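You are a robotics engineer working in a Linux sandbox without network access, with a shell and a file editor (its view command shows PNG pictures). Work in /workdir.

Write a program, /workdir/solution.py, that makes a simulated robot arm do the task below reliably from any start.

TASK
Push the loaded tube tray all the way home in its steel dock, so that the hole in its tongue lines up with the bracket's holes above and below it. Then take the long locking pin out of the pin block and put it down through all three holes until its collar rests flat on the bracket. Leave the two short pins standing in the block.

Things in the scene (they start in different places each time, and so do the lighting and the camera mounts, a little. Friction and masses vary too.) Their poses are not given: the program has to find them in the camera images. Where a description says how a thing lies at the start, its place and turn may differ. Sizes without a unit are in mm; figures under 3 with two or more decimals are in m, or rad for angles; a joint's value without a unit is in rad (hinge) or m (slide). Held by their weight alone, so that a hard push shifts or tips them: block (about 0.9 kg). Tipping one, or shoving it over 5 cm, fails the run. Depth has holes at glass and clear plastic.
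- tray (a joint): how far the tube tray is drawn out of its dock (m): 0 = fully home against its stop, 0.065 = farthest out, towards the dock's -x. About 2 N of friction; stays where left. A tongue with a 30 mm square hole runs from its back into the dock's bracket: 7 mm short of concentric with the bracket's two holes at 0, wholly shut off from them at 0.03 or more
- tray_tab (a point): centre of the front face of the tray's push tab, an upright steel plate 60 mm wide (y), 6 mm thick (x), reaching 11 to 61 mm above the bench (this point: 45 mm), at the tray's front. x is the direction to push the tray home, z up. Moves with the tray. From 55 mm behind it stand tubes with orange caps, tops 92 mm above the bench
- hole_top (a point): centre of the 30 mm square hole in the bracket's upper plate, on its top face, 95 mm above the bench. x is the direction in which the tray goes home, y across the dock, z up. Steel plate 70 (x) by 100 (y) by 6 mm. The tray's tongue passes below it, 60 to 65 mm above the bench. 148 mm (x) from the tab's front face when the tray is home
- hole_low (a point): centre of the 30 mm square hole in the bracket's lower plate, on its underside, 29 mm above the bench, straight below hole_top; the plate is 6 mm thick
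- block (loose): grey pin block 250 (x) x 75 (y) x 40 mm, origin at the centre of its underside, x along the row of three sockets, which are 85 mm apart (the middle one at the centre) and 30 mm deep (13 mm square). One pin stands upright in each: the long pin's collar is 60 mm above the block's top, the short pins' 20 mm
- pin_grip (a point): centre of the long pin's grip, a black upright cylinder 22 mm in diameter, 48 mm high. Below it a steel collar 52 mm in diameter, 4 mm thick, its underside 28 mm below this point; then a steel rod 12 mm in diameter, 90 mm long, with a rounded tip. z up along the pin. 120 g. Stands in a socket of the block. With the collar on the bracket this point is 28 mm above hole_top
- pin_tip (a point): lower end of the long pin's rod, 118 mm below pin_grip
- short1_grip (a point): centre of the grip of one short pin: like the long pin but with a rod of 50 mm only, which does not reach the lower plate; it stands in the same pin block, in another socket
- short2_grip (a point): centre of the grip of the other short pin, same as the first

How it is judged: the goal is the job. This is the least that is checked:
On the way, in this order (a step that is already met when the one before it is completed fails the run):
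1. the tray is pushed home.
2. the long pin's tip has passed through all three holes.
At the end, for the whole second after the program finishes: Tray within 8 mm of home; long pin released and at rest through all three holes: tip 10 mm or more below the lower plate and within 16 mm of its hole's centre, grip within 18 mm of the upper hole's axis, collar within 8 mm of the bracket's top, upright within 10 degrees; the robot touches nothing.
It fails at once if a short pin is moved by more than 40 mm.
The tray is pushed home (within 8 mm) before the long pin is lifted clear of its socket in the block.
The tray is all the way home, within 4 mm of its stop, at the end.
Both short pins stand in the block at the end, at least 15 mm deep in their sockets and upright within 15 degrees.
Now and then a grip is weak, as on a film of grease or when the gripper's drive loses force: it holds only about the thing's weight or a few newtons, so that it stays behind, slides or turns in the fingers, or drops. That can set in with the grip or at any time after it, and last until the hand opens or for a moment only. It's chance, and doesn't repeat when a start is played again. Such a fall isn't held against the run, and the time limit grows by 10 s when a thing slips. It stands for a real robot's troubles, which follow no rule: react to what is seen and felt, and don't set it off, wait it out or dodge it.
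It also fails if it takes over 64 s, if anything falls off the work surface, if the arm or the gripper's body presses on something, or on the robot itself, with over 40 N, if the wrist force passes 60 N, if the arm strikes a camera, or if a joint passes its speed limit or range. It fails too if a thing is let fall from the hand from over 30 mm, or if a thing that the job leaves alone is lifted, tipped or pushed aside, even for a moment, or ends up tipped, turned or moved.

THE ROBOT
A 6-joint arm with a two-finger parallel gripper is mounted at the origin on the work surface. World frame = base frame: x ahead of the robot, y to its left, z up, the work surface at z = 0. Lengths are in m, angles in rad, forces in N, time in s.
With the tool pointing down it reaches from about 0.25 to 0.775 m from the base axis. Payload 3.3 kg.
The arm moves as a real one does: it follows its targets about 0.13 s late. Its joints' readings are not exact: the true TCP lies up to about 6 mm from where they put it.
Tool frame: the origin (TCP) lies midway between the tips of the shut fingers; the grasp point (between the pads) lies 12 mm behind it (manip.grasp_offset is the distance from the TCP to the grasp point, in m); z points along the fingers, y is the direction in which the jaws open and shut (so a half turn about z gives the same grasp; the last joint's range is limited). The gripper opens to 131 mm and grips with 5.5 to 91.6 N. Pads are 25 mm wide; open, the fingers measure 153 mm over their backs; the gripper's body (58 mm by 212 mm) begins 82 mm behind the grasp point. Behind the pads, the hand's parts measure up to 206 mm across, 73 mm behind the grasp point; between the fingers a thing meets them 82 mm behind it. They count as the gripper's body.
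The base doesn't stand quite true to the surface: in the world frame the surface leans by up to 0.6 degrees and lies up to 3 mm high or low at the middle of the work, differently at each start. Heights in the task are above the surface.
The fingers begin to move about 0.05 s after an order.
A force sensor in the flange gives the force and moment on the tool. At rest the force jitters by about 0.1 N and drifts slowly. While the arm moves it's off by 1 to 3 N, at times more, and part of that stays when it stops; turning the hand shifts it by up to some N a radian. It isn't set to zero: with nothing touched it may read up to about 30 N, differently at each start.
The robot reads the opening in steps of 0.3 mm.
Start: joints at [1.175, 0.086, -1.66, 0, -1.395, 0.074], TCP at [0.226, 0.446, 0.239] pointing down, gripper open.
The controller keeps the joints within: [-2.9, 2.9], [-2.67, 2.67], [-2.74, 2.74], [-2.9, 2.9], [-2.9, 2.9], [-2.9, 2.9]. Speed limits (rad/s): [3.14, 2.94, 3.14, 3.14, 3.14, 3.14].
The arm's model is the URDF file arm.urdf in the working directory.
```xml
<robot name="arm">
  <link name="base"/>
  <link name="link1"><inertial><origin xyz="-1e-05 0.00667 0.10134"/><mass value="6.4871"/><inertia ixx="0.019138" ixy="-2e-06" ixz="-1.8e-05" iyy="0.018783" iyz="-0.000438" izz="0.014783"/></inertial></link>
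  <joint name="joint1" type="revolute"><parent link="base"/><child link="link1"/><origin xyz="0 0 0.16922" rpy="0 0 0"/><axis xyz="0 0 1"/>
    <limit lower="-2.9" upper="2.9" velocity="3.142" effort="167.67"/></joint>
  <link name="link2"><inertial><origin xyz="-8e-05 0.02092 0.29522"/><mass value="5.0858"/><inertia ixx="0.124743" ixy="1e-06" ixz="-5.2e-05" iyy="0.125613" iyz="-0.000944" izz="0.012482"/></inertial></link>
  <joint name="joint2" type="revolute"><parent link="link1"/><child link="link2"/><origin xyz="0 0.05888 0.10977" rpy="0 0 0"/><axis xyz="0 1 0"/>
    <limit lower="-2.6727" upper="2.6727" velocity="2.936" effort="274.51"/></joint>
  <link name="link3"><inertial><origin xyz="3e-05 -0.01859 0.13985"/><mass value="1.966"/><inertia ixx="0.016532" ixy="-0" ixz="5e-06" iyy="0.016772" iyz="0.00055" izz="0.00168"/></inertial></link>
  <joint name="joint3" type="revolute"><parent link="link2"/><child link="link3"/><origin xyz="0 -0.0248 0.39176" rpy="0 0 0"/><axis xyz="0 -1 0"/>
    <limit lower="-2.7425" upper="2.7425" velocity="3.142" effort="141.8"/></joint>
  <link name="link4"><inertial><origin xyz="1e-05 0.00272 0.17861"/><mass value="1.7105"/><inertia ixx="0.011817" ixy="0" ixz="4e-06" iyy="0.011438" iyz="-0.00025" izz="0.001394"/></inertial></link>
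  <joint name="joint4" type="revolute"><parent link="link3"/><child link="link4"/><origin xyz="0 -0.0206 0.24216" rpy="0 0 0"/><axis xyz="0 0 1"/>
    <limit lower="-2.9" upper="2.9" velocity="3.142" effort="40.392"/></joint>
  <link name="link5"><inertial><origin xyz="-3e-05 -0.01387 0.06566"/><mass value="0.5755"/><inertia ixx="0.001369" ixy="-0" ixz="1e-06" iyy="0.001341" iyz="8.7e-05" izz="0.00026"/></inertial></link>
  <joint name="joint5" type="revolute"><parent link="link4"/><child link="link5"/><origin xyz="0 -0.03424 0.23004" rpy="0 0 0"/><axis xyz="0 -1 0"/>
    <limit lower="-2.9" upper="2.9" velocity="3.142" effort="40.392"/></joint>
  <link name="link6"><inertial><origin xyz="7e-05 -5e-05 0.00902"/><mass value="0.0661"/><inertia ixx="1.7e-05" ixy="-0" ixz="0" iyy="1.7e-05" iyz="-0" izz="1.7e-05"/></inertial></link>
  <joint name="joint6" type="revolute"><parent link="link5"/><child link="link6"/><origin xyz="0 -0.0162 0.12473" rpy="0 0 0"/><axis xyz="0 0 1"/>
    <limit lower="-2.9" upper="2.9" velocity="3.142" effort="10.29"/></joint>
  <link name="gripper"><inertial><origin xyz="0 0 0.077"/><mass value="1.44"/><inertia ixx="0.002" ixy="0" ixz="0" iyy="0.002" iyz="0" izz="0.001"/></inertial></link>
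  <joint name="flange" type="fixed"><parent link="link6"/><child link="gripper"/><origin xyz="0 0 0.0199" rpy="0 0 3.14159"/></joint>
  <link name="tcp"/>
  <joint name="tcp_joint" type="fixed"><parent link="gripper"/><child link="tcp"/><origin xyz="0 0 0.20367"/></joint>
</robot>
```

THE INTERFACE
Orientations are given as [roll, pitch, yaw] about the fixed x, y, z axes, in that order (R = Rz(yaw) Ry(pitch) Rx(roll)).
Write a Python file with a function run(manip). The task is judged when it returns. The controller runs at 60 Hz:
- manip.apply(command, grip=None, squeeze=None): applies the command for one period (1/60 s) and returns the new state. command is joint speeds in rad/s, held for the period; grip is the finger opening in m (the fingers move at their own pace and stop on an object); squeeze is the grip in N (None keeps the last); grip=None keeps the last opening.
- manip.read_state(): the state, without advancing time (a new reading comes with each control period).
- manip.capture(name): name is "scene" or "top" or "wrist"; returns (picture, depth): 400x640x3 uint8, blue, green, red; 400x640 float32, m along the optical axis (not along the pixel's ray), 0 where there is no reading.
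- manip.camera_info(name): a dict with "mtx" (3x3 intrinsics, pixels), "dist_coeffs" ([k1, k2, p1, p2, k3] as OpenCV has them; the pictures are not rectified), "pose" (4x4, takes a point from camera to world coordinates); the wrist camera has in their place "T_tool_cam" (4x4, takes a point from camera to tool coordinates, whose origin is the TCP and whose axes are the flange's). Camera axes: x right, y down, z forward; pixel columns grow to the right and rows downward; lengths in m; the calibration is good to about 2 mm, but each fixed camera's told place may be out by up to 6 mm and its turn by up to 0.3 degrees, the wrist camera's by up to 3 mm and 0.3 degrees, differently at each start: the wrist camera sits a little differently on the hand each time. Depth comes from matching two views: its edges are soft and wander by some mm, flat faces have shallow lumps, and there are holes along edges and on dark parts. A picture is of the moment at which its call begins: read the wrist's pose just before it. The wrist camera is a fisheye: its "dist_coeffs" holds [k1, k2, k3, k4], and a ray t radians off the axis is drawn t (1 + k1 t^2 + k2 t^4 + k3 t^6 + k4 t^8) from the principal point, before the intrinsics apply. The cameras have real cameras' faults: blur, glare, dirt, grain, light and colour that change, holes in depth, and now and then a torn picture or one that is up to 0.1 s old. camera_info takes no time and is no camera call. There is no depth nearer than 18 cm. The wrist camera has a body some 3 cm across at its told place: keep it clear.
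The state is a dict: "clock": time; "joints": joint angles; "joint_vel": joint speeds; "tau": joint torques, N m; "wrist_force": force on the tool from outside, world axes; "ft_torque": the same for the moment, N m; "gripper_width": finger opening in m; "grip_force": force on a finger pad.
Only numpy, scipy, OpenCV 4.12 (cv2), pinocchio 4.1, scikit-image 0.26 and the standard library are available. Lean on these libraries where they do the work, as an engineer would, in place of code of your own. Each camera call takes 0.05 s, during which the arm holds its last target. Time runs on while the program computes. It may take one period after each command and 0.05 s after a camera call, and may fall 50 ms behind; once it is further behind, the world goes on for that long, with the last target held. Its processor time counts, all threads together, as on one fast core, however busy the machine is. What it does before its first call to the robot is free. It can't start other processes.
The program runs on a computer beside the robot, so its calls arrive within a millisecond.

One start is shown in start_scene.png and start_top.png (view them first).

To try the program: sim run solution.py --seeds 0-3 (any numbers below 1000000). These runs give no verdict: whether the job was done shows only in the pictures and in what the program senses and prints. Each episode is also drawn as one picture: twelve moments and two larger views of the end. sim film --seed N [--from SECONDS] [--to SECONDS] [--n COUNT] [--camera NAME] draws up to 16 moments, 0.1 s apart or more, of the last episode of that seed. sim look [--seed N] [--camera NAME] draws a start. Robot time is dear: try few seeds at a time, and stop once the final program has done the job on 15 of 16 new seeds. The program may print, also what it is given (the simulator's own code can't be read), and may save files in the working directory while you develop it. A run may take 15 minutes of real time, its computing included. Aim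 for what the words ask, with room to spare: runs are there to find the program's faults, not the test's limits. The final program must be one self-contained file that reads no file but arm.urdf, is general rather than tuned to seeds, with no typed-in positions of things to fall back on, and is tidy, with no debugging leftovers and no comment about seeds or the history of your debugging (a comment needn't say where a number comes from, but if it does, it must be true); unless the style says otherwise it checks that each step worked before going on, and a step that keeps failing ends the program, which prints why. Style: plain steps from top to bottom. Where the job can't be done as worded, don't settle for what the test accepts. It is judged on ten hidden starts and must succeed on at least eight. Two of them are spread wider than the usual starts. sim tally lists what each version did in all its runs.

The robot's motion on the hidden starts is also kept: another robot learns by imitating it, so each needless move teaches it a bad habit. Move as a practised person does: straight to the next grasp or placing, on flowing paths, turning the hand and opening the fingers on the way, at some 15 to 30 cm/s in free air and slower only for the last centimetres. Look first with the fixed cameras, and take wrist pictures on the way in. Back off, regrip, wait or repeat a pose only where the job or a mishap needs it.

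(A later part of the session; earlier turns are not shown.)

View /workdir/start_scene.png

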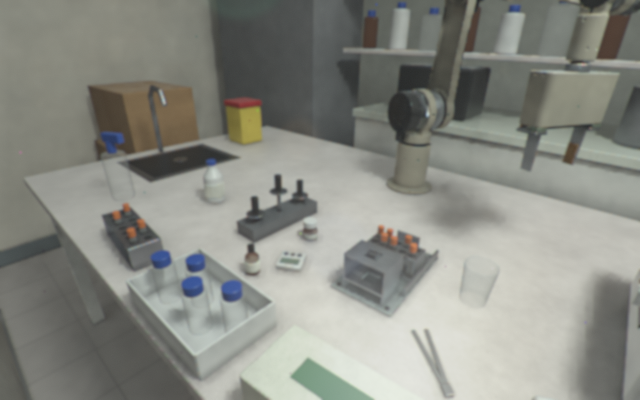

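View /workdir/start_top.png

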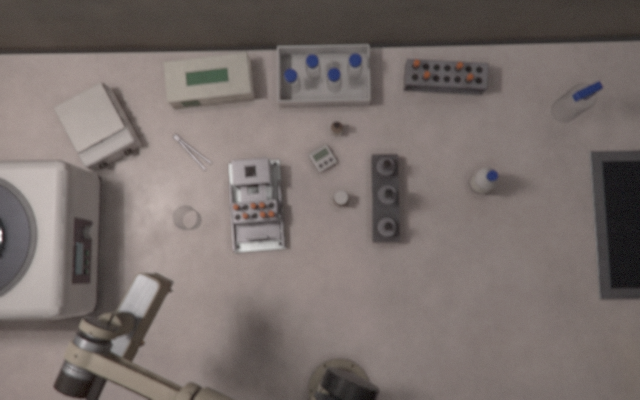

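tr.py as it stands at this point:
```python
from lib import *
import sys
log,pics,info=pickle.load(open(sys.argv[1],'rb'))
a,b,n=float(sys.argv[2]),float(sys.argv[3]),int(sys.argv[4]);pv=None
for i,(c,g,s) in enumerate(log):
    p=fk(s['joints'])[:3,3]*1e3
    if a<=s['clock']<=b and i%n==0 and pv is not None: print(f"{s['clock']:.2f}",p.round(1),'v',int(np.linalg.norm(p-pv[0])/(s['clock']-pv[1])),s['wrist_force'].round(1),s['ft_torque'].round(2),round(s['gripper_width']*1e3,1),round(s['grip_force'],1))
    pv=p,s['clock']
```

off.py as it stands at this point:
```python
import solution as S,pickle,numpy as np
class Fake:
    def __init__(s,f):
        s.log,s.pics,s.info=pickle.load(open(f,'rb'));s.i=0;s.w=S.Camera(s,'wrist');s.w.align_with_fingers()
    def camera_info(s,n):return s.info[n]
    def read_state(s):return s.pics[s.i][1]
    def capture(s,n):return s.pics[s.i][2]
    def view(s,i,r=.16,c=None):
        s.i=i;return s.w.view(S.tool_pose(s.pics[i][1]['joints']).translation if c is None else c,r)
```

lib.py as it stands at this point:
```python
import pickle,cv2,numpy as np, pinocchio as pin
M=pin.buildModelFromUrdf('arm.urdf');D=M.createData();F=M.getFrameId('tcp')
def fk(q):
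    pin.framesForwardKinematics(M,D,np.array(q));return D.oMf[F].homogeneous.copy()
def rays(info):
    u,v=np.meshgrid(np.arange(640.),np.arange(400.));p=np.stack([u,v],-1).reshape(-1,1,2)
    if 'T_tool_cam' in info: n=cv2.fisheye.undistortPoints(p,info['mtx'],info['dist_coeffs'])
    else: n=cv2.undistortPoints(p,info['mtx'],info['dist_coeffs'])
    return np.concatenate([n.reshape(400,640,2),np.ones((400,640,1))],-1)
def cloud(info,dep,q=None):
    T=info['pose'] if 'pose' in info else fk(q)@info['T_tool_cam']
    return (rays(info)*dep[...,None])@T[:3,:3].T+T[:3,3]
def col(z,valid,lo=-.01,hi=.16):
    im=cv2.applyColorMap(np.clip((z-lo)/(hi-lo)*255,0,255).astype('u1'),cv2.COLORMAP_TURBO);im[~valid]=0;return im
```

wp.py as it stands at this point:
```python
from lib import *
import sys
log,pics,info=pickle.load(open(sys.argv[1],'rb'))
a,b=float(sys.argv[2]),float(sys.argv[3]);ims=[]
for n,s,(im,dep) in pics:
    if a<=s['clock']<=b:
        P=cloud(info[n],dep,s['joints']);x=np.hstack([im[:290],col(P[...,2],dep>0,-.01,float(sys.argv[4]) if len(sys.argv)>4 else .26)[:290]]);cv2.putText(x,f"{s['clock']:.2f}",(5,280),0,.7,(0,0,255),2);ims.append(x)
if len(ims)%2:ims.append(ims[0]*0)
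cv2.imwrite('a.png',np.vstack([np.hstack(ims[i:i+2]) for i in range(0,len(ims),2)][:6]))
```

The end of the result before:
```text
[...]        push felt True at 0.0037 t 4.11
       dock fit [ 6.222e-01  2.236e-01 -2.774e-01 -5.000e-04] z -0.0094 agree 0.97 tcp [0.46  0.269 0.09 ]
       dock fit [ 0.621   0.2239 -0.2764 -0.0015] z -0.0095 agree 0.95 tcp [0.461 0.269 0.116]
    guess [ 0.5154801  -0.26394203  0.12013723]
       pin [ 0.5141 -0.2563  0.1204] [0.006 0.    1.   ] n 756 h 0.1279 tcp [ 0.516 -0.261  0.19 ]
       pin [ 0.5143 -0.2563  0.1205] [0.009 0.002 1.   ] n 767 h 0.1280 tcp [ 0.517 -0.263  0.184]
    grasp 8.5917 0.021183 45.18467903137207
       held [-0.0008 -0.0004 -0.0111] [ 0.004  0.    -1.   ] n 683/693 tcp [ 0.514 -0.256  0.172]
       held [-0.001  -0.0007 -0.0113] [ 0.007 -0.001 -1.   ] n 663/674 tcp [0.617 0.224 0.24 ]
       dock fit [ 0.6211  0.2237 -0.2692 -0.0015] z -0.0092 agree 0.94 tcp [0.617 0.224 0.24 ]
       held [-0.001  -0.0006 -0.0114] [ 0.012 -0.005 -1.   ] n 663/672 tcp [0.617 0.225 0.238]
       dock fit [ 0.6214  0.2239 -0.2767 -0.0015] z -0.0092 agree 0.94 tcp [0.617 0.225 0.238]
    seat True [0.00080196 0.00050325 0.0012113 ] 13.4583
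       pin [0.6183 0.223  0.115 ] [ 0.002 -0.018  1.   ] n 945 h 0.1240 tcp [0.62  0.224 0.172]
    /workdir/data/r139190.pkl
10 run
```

```bash
cd /workdir; python tr.py data/r138861.pkl 12.4 13.7 2; cat > v9.py <<'E'
from off import *
from lib import col
import cv2
ims=[]
for f in('138861','139041','139190','139018'):
    m=Fake(f'data/r{f}.pkl');v=m.view(-1);c=v.tool.translation
    o=np.zeros((480,480,3),'u1');C=col(v.heights[:,None],np.ones((len(v.heights),1),bool),.088,.106)[:,0]
    for p,cc,h in zip(v.points,C,v.heights):
        if h>.08:cv2.circle(o,(int(240-(p[1]-c[1])*4000),int(240-(p[0]-c[0])*4000)),2,cc.tolist(),-1)
    p=S.upright_pin(v,c,.123,.002).point(-.024);cv2.circle(o,(int(240-(p[1]-c[1])*4000),int(240-(p[0]-c[0])*4000)),104,(255,255,255))
    ims.append(np.vstack([o,cv2.resize(m.pics[-1][2][0][130:250,265:385],(480,480))]))
cv2.imwrite('a.png',np.hstack(ims))
E
python v9.py
```

View /workdir/a.png

```text
12.43 [623.9 264.5 167.9] v 97 [-1.7 -1.8 -8. ] [ 0.13 -0.03 -0.01] 21.2 45.0
12.46 [624.  264.4 164.6] v 98 [-1.2 -3.2 -7.8] [ 0.13 -0.03 -0.01] 21.2 45.0
12.49 [624.1 264.3 161.3] v 99 [-1.3 -3.8 -8.5] [ 0.12 -0.03 -0.  ] 21.2 45.0
12.53 [624.1 264.3 158. ] v 99 [-1.3 -3.6 -8.4] [ 0.12 -0.03 -0.01] 21.2 45.0
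12.56 [624.1 264.3 154.6] v 100 [-1.6 -2.8 -8.1] [ 0.12 -0.02 -0.01] 21.2 45.0
12.59 [624.1 264.2 151.3] v 100 [-2.  -3.5 -8.9] [ 0.14 -0.04 -0.01] 21.2 45.0
12.62 [624.1 264.2 147.9] v 100 [-2.1 -3.5 -7.5] [ 0.12 -0.04 -0.02] 21.2 45.0
12.66 [624.1 264.2 144.6] v 100 [-1.2 -3.1 -7.5] [ 0.13 -0.02 -0.01] 21.2 45.0
12.69 [624.1 264.2 141.2] v 99 [-1.7 -3.2 -7.5] [ 0.13 -0.03 -0.01] 21.2 45.0
12.72 [624.1 264.2 137.9] v 99 [-0.3 -3.3 -7.5] [ 0.13 -0.03 -0.  ] 21.2 45.0
12.76 [624.1 264.2 134.6] v 100 [-1.4 -2.9 -7.5] [ 0.13 -0.03 -0.01] 21.2 45.0
12.79 [624.1 264.1 131.2] v 99 [-1.4 -2.1 -7.8] [ 0.13 -0.03 -0.02] 21.2 45.0
12.82 [624.1 264.1 127.9] v 97 [-1.6 -1.7 -7.6] [ 0.14 -0.03 -0.02] 21.2 45.0
12.86 [624.1 264.1 124.8] v 94 [-1.5 -1.5 -8.2] [ 0.13 -0.03 -0.01] 21.2 45.0
12.89 [624.  264.1 121.8] v 86 [-2.  -1.5 -8.8] [ 0.14 -0.03 -0.01] 21.2 45.0
12.93 [623.9 264.  119.1] v 77 [-2.1 -2.7 -8.6] [ 0.12 -0.04 -0.01] 21.2 45.0
12.96 [623.8 264.  116.8] v 66 [-1.  -2.7 -8.7] [ 0.12 -0.02 -0.01] 21.2 45.0
12.99 [623.7 264.1 114.9] v 54 [-1.5 -2.7 -8.5] [ 0.13 -0.02 -0.01] 21.2 45.0
13.03 [623.7 264.2 113.4] v 41 [-1.8 -2.3 -8.4] [ 0.13 -0.02 -0.01] 21.2 45.0
13.06 [623.8 264.2 112.5] v 18 [-1.8 -2.8  3.7] [ 0.04  0.07 -0.01] 21.2 45.0
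13.09 [624.2 264.3 112.4] v 14 [-2.6 -3.   4.8] [-0.07  0.22 -0.01] 21.2 45.0
13.12 [624.6 264.3 112.5] v 11 [-2.9 -3.4  4.4] [-0.16  0.35 -0.01] 21.2 45.0
13.16 [624.8 264.4 112.2] v 12 [-1.9 -2.6 -8.5] [ 0.14 -0.02 -0.01] 23.9 0.0
13.19 [624.9 264.3 112.1] v 5 [-1.8 -3.2 -7.2] [ 0.12 -0.04 -0.01] 29.2 0.0
13.22 [624.8 264.3 112.1] v 2 [-2.1 -2.8 -6.8] [ 0.12 -0.02 -0.01] 35.6 0.0
13.26 [624.8 264.3 112. ] v 2 [-2.1 -2.4 -7.1] [ 0.13 -0.02 -0.01] 42.7 0.0
13.29 [624.8 264.3 112.1] v 0 [-1.8 -2.4 -6.5] [ 0.13 -0.05 -0.01] 50.3 0.0
13.32 [624.8 264.3 112. ] v 0 [-2.  -2.8 -7. ] [ 0.13 -0.03 -0.02] 55.3 0.0
13.36 [624.8 264.3 112. ] v 0 [-2.  -2.7 -6.7] [ 0.13 -0.03 -0.01] 57.7 0.0
13.39 [624.8 264.3 112.1] v 0 [-1.9 -2.5 -6.7] [ 0.13 -0.03 -0.02] 58.9 0.0
13.43 [624.8 264.3 112. ] v 0 [-2.  -2.8 -6.9] [ 0.13 -0.03 -0.01] 59.6 0.0
13.46 [624.8 264.3 112. ] v 0 [-2.1 -2.8 -6.9] [ 0.13 -0.04 -0.01] 59.6 0.0
13.49 [624.7 264.3 112. ] v 7 [-1.5 -2.4 -6.9] [ 0.15 -0.07 -0.02] 59.9 0.0
13.53 [624.1 264.  112. ] v 22 [-1.3 -2.3 -7. ] [ 0.15 -0.07 -0.02] 59.9 0.0
13.56 [623.2 263.5 112.1] v 33 [-1.7 -2.4 -7.6] [ 0.13 -0.03 -0.01] 59.9 0.0
13.59 [622.2 263.1 112.6] v 37 [-2.6 -3.4 -9.3] [ 0.13 -0.02 -0.02] 59.9 0.0
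13.62 [621.6 262.7 114.1] v 59 [-1.7 -3.4 -8.8] [ 0.12 -0.    0.  ] 59.9 0.0
13.66 [621.3 262.6 117.1] v 98 [-1.5 -2.8 -9.1] [ 0.13 -0.02 -0.01] 59.9 0.0
13.69 [621.4 262.6 121.3] v 137 [-1.6 -3.  -9.2] [ 0.14 -0.03 -0.01] 59.9 0.0
   pin [0.6247 0.2682 0.1203] [0.006 0.032 0.999] n 936 h 0.1238 tcp [0.625 0.264 0.181]
   pin [0.6421 0.2639 0.1184] [0.015 0.042 0.999] n 955 h 0.1241 tcp [0.642 0.26  0.175]
   pin [0.6183 0.223  0.115 ] [ 0.002 -0.018  1.   ] n 945 h 0.1239 tcp [0.62  0.224 0.172]
   pin [0.5329 0.2353 0.126 ] [0.041 0.013 0.999] n 969 h 0.1231 tcp [0.531 0.233 0.182]
```

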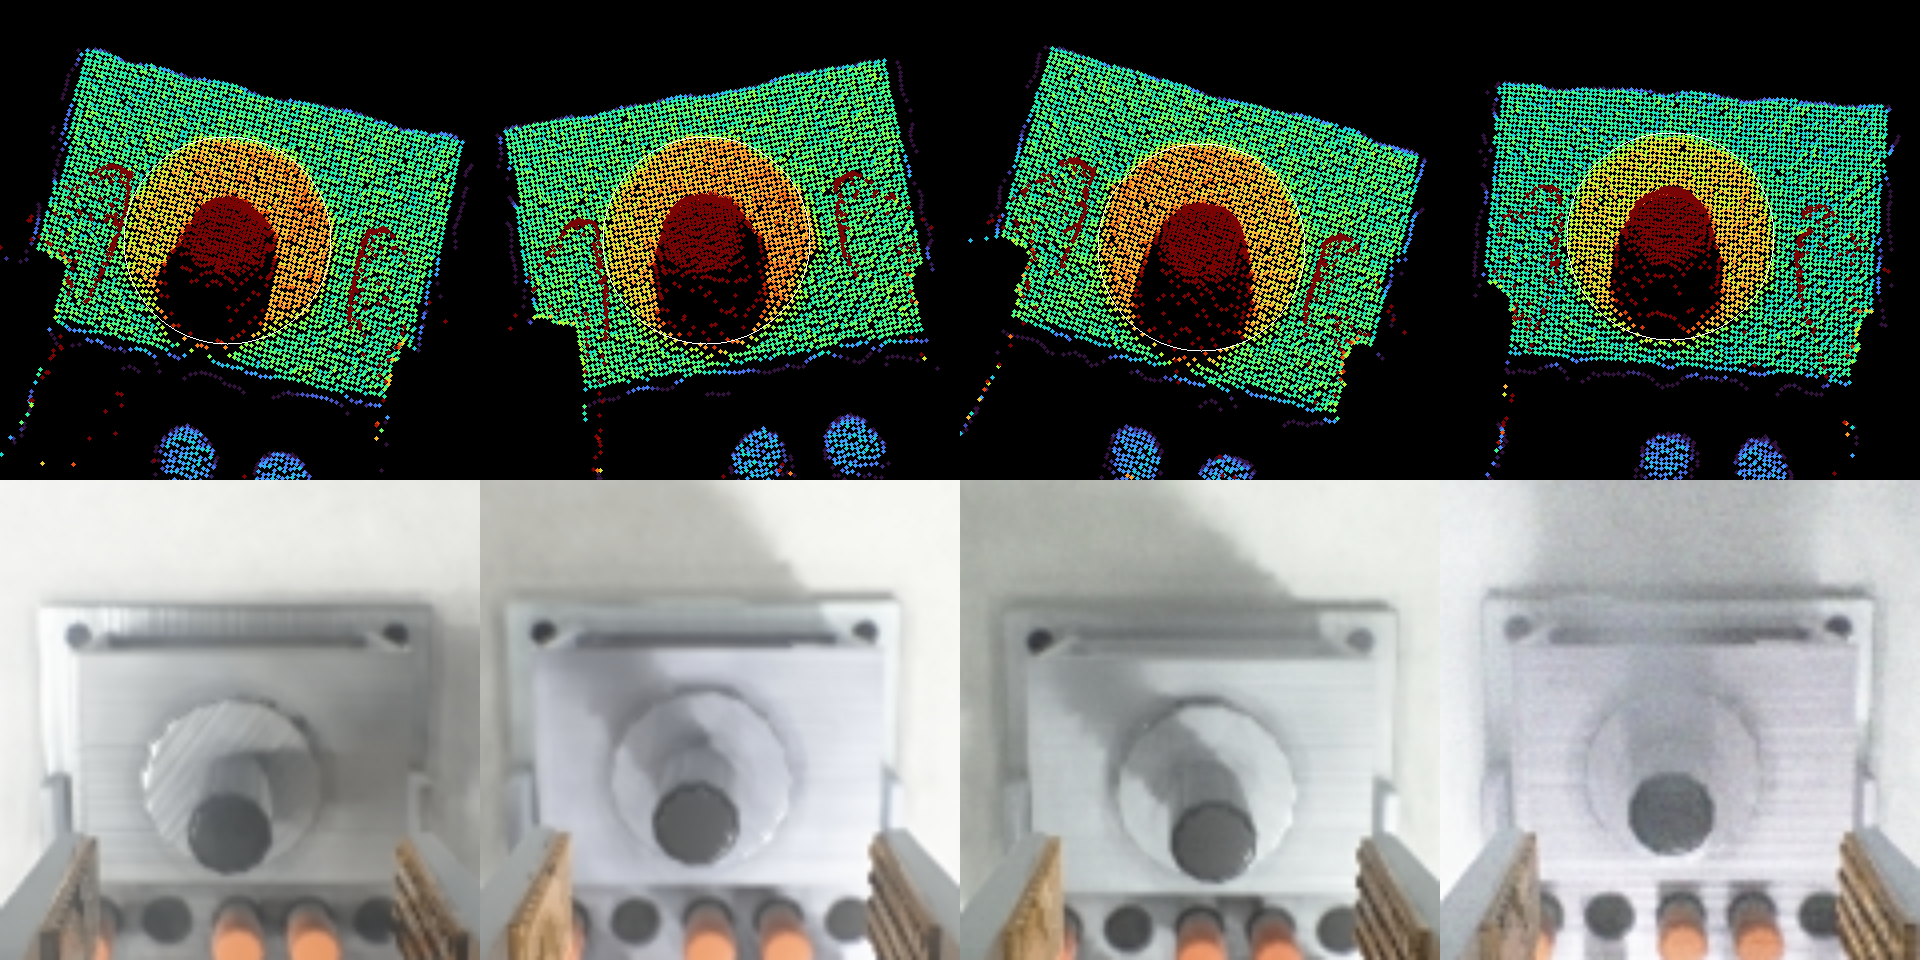

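```bash
cd /workdir; python - <<'E'
import pickle,glob,numpy as np
for f in sorted(glob.glob('data/r*.pkl')):
    log=pickle.load(open(f,'rb'))[0]
    a=np.array([(s['clock'],s['grip_force'],s['gripper_width']) for c,g,s in log if g==0 and s['clock']>7.5])
    a=a[a[:,1].argmax() if 0 else np.flatnonzero(a[:,1]>40)[0]:]
    print(f,a[:,1].min().round(1),a[:,1].max().round(1),a[a[:,1].argmin(),0],np.unique(a[:,2]))
E
python tr.py data/r139041.pkl 13.3 13.7 1;python tr.py data/r138861.pkl 11.3 12.4 3
```

```text
data/r138079.pkl 44.9 45.1 8.5333 [0.021183]
data/r138091.pkl 45.0 45.2 13.775 [0.021183]
data/r138849.pkl 45.0 45.2 8.3083 [0.021183]
data/r138861.pkl 9.9 45.3 9.0917 [0.021183 0.02149  0.021797]
data/r138873.pkl 45.0 45.2 9.8583 [0.021183]
data/r139018.pkl 45.0 45.2 8.3333 [0.021183]
data/r139040.pkl 45.0 45.2 9.8167 [0.021183]
data/r139041.pkl 45.0 45.2 8.7583 [0.021183]
data/r139056.pkl 44.9 45.1 9.3583 [0.021183]
data/r139164.pkl 45.0 45.2 8.5167 [0.021183]
data/r139190.pkl 45.0 45.2 12.8917 [0.021183]
13.31 [641.2 259.7 108.2] v 13 [-1.5  4.   3.6] [ 0.05  0.08 -0.04] 21.2 45.0
13.32 [641.3 259.7 108. ] v 13 [-1.7  4.1  3.7] [ 0.06  0.09 -0.04] 21.2 45.0
13.34 [641.4 259.8 107.7] v 13 [-1.7  3.8  3.3] [ 0.06  0.08 -0.04] 21.2 45.0
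13.36 [641.4 259.8 107.5] v 14 [-1.7  3.5  3.4] [ 0.06  0.08 -0.05] 21.2 45.0
13.38 [641.4 259.8 107.3] v 14 [-2.   3.5  3.6] [ 0.06  0.09 -0.04] 21.2 45.0
13.39 [641.4 259.8 107. ] v 15 [-2.4  3.4  4.3] [ 0.04  0.1  -0.04] 21.2 45.0
13.41 [641.5 259.8 106.8] v 11 [-2.4  3.2  9.8] [ 0.05  0.12 -0.04] 21.2 45.0
13.43 [641.6 259.8 106.7] v 8 [-2.7  3.7 13. ] [ 0.06  0.16 -0.04] 21.2 45.0
13.44 [641.8 259.8 106.7] v 9 [-2.5  3.7 13.8] [ 0.07  0.21 -0.04] 21.2 45.0
13.46 [641.9 259.8 106.7] v 10 [-2.6  3.8 13.2] [ 0.07  0.25 -0.05] 21.2 45.0
13.47 [642.1 259.9 106.7] v 9 [-2.7  3.1 13.5] [ 0.04  0.29 -0.04] 21.2 45.0
13.49 [642.2 259.9 106.7] v 8 [-2.6  3.  13.6] [ 0.01  0.32 -0.03] 21.2 45.0
13.51 [642.3 259.9 106.6] v 8 [-0.5  3.5  6.6] [ 0.1  -0.03 -0.04] 22.1 0.2
13.53 [642.3 260.  106.4] v 12 [-1.3  2.8  3.4] [ 0.08  0.08 -0.04] 23.9 0.0
13.54 [642.3 259.9 106.3] v 8 [-1.7  3.1  4.6] [ 0.06  0.08 -0.03] 26.4 0.0
13.56 [642.2 259.9 106.1] v 10 [-1.6  3.1  4.4] [ 0.06  0.09 -0.04] 29.2 0.0
13.57 [642.1 259.8 106.1] v 6 [-2.3  3.6  3.8] [ 0.04  0.12 -0.04] 32.2 0.0
13.59 [642.1 259.8 106.1] v 1 [-1.9  3.5  4.9] [ 0.06  0.1  -0.05] 35.6 0.0
13.61 [642.1 259.8 106.1] v 0 [-1.6  3.6  4.7] [ 0.07  0.08 -0.04] 39.3 0.0
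13.62 [642.1 259.8 106.1] v 2 [-1.8  3.7  4.4] [ 0.05  0.11 -0.04] 42.7 0.0
13.64 [642.1 259.8 106.1] v 0 [-1.9  3.5  4.5] [ 0.06  0.09 -0.05] 46.7 0.0
13.66 [642.1 259.9 106.1] v 1 [-2.   3.8  4.9] [ 0.06  0.08 -0.05] 50.3 0.0
13.68 [642.1 259.8 106.1] v 1 [-2.3  3.9  4.3] [ 0.06  0.09 -0.04] 53.1 0.0
13.69 [642.1 259.8 106.1] v 0 [-2.   3.9  4.3] [ 0.06  0.1  -0.04] 55.3 0.0
11.32 [622.2 259.6 246.6] v 97 [-2.3 -1.7 -8.6] [ 0.3  -0.06 -0.01] 21.2 45.0
11.38 [622.8 262.8 245.9] v 51 [-1.7 -2.4 -8.4] [ 0.26 -0.06 -0.  ] 21.2 45.0
11.47 [623.  264.1 244.3] v 17 [-1.8 -3.3 -8.7] [ 0.12 -0.06 -0.01] 21.2 45.0
11.57 [623.  264.1 243.8] v 4 [-1.6 -3.1 -8.4] [ 0.13 -0.04 -0.01] 21.2 45.0
11.62 [623.  264.1 243.6] v 5 [-1.2 -2.6 -8.5] [ 0.13 -0.04 -0.01] 21.2 45.0
11.68 [623.  264.1 242.8] v 23 [-2.6 -3.3 -7.7] [ 0.12  0.   -0.01] 21.2 45.0
11.72 [623.5 264.4 240.6] v 54 [-1.4 -2.2 -6.6] [ 0.13 -0.04 -0.01] 21.2 45.0
11.78 [623.8 264.5 237.1] v 78 [-1.2 -2.3 -7.1] [ 0.14 -0.05  0.  ] 21.2 45.0
11.82 [623.9 264.6 232.7] v 93 [-1.7 -3.3 -7.6] [ 0.14 -0.04 -0.01] 21.2 45.0
11.88 [623.7 264.5 227.7] v 101 [-1.2 -3.  -7.7] [ 0.13 -0.02 -0.01] 21.2 45.0
11.93 [623.5 264.4 222.5] v 105 [-1.8 -2.7 -7.5] [ 0.12 -0.03 -0.01] 21.2 45.0
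11.97 [623.5 264.4 217. ] v 111 [-1.2 -2.2 -7.2] [ 0.11 -0.02 -0.01] 21.2 45.0
12.03 [623.6 264.4 211.2] v 119 [-1.6 -2.7 -8.4] [ 0.12 -0.03 -0.  ] 21.2 45.0
12.07 [623.6 264.4 205. ] v 124 [-1.3 -2.2 -8.5] [ 0.13 -0.04 -0.01] 21.2 45.0
12.12 [623.6 264.4 198.8] v 122 [-1.1 -2.5 -9.5] [ 0.12 -0.03 -0.02] 21.2 45.0
12.18 [623.5 264.4 193. ] v 114 [-1.2 -2.1 -9.2] [ 0.13 -0.03 -0.01] 21.2 45.0
12.22 [623.5 264.4 187.5] v 105 [-0.4 -3.4 -8.4] [ 0.13 -0.02 -0.01] 21.2 45.0
12.28 [623.6 264.4 182.5] v 99 [-1.2 -3.6 -7.9] [ 0.13 -0.02 -0.01] 21.2 45.0
12.32 [623.7 264.5 177.6] v 96 [-1.5 -2.6 -8.1] [ 0.13 -0.03 -0.01] 21.2 45.0
12.38 [623.8 264.5 172.7] v 96 [-1.9 -2.3 -8.4] [ 0.12 -0.04 -0.02] 21.2 45.0
```

```bash
cd /workdir; python tr.py data/r138861.pkl 8.5 9.5 2; python - <<'E'
import pickle,numpy as np
log=pickle.load(open('data/r138861.pkl','rb'))[0]
print([(round(s['clock'],2),round(s['grip_force'],1)) for c,g,s in log if 8.5<s['clock']<13.1 and s['grip_force']<44.5])
E
python wp.py data/r138861.pkl 8.5 20
```

```text
8.51 [ 533.8 -179.5  110.5] v 6 [-1.6 -3.  -7.4] [ 0.15 -0.05 -0.  ] 31.0 0.0
8.54 [ 533.9 -179.4  110.5] v 5 [-1.4 -2.7 -7.1] [ 0.14 -0.05 -0.01] 23.3 0.0
8.57 [ 533.9 -179.3  110.5] v 4 [-1.7 -3.3 -7.4] [ 0.    0.   -0.01] 21.2 45.0
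8.61 [ 534.  -179.1  110.5] v 3 [-1.7 -3.6 -7.2] [ 0.01  0.   -0.01] 21.2 44.9
8.64 [ 534.  -179.1  110.5] v 2 [-1.7 -3.8 -6.9] [ 0.01  0.   -0.01] 21.2 44.9
8.68 [ 534.  -179.   110.5] v 2 [-1.6 -3.1 -6.8] [ 0.    0.   -0.01] 21.2 44.9
8.71 [ 534.1 -178.9  110.5] v 2 [-1.8 -3.4 -7.1] [ 0.01  0.   -0.01] 21.2 44.9
8.74 [ 534.1 -178.9  110.5] v 1 [-1.7 -3.3 -7.2] [ 0.01  0.   -0.01] 21.2 44.9
8.78 [ 534.1 -178.8  110.5] v 1 [-1.7 -3.5 -6.8] [ 0.01  0.01 -0.01] 21.2 44.9
8.81 [ 534.1 -178.8  110.5] v 1 [-1.3 -3.9 -7.1] [ 0.   -0.01 -0.01] 21.2 44.9
8.84 [ 533.8 -178.6  110.7] v 19 [-1.  -3.2 -8.5] [ 0.13 -0.15 -0.01] 21.2 45.0
8.88 [ 532.9 -178.4  111.4] v 41 [  0.2  -3.7 -10.6] [-0.13 -0.54 -0.01] 21.2 44.9
8.91 [ 532.3 -178.2  113.2] v 65 [ -0.1  -3.8 -10.9] [-0.21 -0.69 -0.  ] 21.2 44.9
8.94 [ 532.1 -178.2  116.2] v 96 [ -0.   -3.6 -11.3] [-0.23 -0.73 -0.01] 21.2 44.9
8.97 [ 532.2 -178.2  120.2] v 126 [  0.4  -4.  -10.2] [-0.19 -0.63 -0.01] 21.2 44.9
9.01 [ 532.1 -178.2  124.9] v 149 [-3.1 -2.5 -9.2] [ 0.14 -0.06 -0.01] 21.5 18.9
9.04 [ 532.1 -178.2  130.3] v 164 [-2.1 -2.6 -8.9] [ 0.18 -0.02 -0.01] 21.8 11.4
9.07 [ 532.5 -178.3  136.2] v 177 [-2.3 -3.  -8.8] [ 0.16 -0.05 -0.01] 21.8 10.1
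9.11 [ 532.9 -178.4  142.2] v 184 [-1.9 -2.7 -9.3] [ 0.21 -0.08 -0.02] 21.2 45.3
9.14 [ 533.3 -178.5  148.4] v 184 [-0.8 -3.9 -9. ] [ 0.14 -0.06 -0.  ] 21.2 45.0
9.18 [ 533.5 -178.5  154.5] v 184 [-1.2 -2.3 -9.4] [ 0.14 -0.06 -0.  ] 21.2 45.0
9.21 [ 533.7 -178.6  160.6] v 184 [ -0.6  -2.6 -10.2] [ 0.15 -0.06 -0.  ] 21.2 45.0
9.24 [ 533.7 -178.6  166.7] v 181 [-1.1 -1.9 -9.5] [ 0.14 -0.05 -0.01] 21.2 45.0
9.28 [ 533.8 -178.6  172.7] v 180 [-1.2 -3.  -9.4] [ 0.14 -0.05 -0.  ] 21.2 45.0
9.36 [ 533.9 -178.6  187.5] v 176 [-1.6 -2.1 -6.1] [ 0.15 -0.01 -0.02] 21.2 45.0
9.39 [ 534.4 -178.8  192.3] v 136 [-1.2 -3.3 -6.9] [ 0.14 -0.07  0.  ] 21.2 45.0
9.43 [ 534.6 -178.8  196.3] v 115 [-0.9 -2.3 -7.6] [ 0.12 -0.1  -0.01] 21.2 45.0
9.46 [ 534.3 -178.6  200.1] v 115 [-0.6 -2.8 -8.4] [ 0.11 -0.07 -0.01] 21.2 45.0
9.49 [ 533.8 -178.2  204.1] v 126 [-1.6 -3.5 -9.7] [ 0.1  -0.01 -0.01] 21.2 45.0
[(8.51, 0.0), (8.53, 0.0), (8.54, 0.0), (8.99, 33.7), (9.01, 18.9), (9.03, 13.5), (9.04, 11.4), (9.06, 10.5), (9.07, 10.1), (9.09, 9.9)]
```

```bash
cd /workdir; cat > v10.py <<'E'
from off import *
from lib import col
import cv2,glob,io,contextlib
log,pics,info=pickle.load(open('data/probe.pkl','rb'))
class P:
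    def camera_info(s,n):return info
    def read_state(s):return pics[s.i][0]
    def capture(s,n):return pics[s.i][s.j]
p=P();w=S.Camera(p,'wrist');ims=[]
for p.i,p.j in((3,1),(3,2),(4,1),(4,2)):
    v=w.view((.59,.25),.2);d=S.fit_dock(v,S.Dock(.59,.25,-.28,.055,0),with_tray=False)
    u,y=S.local(v.points[:,:2],d.x,d.y,d.yaw);h=v.heights
    for nm,k in(('under hole',(abs(u)<12)&(abs(y)<12)&(h<.02)),('plate',(h>.09)&(h<.1)&(abs(u)<.03)&(abs(y)<.045)),('base',(abs(y)>.04)&(abs(y)<.058)&(u<-.05)&(u>-.09)&(h<.01))):
        if nm=='under hole':k=(abs(u)<.012)&(abs(y)<.012)&(h<.02)
        k&=v.smooth
        if k.any():print(nm,k.sum(),np.percentile(h[k]*1e3,[10,50,90]).round(2))
    o=np.zeros((600,600,3),'u1');C=col(h[:,None],np.ones((len(h),1),bool),0,.012)[:,0]
    for a,b,cc,hh in zip(u,y,C,h):
        if hh<.012:cv2.circle(o,(int(300-b*3000),int(300-a*3000)),2,cc.tolist(),-1)
    ims.append(o)
cv2.imwrite('a.png',np.hstack(ims[::2]))
for f in sorted(glob.glob('data/r*.pkl')):
    m=Fake(f);v=m.view(-1);c=v.tool.translation
    with contextlib.redirect_stdout(io.StringIO()):p=S.upright_pin(v,c,.123,.002).point(-.024)
    d=v.points-p;r=np.hypot(d[:,0],d[:,1]);A=np.c_[d[:,:2],np.ones(len(d))];o=[]
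    for k in((r>.015)&(r<.023),(r>.03)&(r<.04)):
        k=k&v.smooth&(abs(v.heights-.098)<.006);kk=k.copy()
        for t in(.002,.001,.001):
            c=np.linalg.lstsq(A[kk],d[kk,2],rcond=None)[0];kk=k&(abs(A@c-d[:,2])<t)
        o.append(c)
    e=o[0]-o[1];print(f,'collar top - plate mm',round(e[2]*1e3,2),'tilt deg',np.degrees(e[:2]).round(1))
E
python v10.py
```

View /workdir/a.png

```text
   dock fit [ 0.5881  0.2521 -0.2921  0.055 ] z -0.0005 agree 0.96 tcp [0.544 0.27  0.14 ]
under hole 294 [5.16 5.97 6.94]
plate 4727 [94.41 95.27 96.15]
base 342 [5.1  5.97 6.92]
   dock fit [ 0.5881  0.2522 -0.285   0.055 ] z -0.0005 agree 0.96 tcp [0.544 0.27  0.14 ]
under hole 309 [5.21 6.1  7.  ]
plate 4749 [94.41 95.27 96.13]
base 340 [5.14 6.03 6.82]
   dock fit [ 0.5879  0.253  -0.2912  0.055 ] z -0.0005 agree 0.95 tcp [0.602 0.255 0.221]
under hole 27 [5.1  6.22 6.8 ]
plate 1956 [94.27 95.23 96.09]
base 130 [4.64 5.63 6.92]
   dock fit [ 0.5877  0.2524 -0.2876  0.055 ] z -0.0004 agree 0.93 tcp [0.602 0.255 0.221]
under hole 34 [5.01 5.86 7.24]
plate 1942 [94.29 95.22 96.14]
base 122 [4.56 5.5  6.54]
data/r138079.pkl collar top - plate mm 4.83 tilt deg [ 0.3 -2. ]
data/r138091.pkl collar top - plate mm 4.78 tilt deg [ 1.9 -0.4]
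data/r138849.pkl collar top - plate mm 4.88 tilt deg [ 1.5 -0.9]
data/r138861.pkl collar top - plate mm 4.68 tilt deg [ 0.8 -1.9]
data/r138873.pkl collar top - plate mm 4.71 tilt deg [-0.3 -1.4]
data/r139018.pkl collar top - plate mm 4.78 tilt deg [-1.4 -0.9]
data/r139040.pkl collar top - plate mm 4.73 tilt deg [-2.  -0.9]
data/r139041.pkl collar top - plate mm 4.91 tilt deg [-0.1 -2.1]
data/r139056.pkl collar top - plate mm 4.96 tilt deg [ 0.3 -1.8]
data/r139164.pkl collar top - plate mm 4.87 tilt deg [ 1.2 -1.4]
data/r139190.pkl collar top - plate mm 4.85 tilt deg [0.9 1.3]
```

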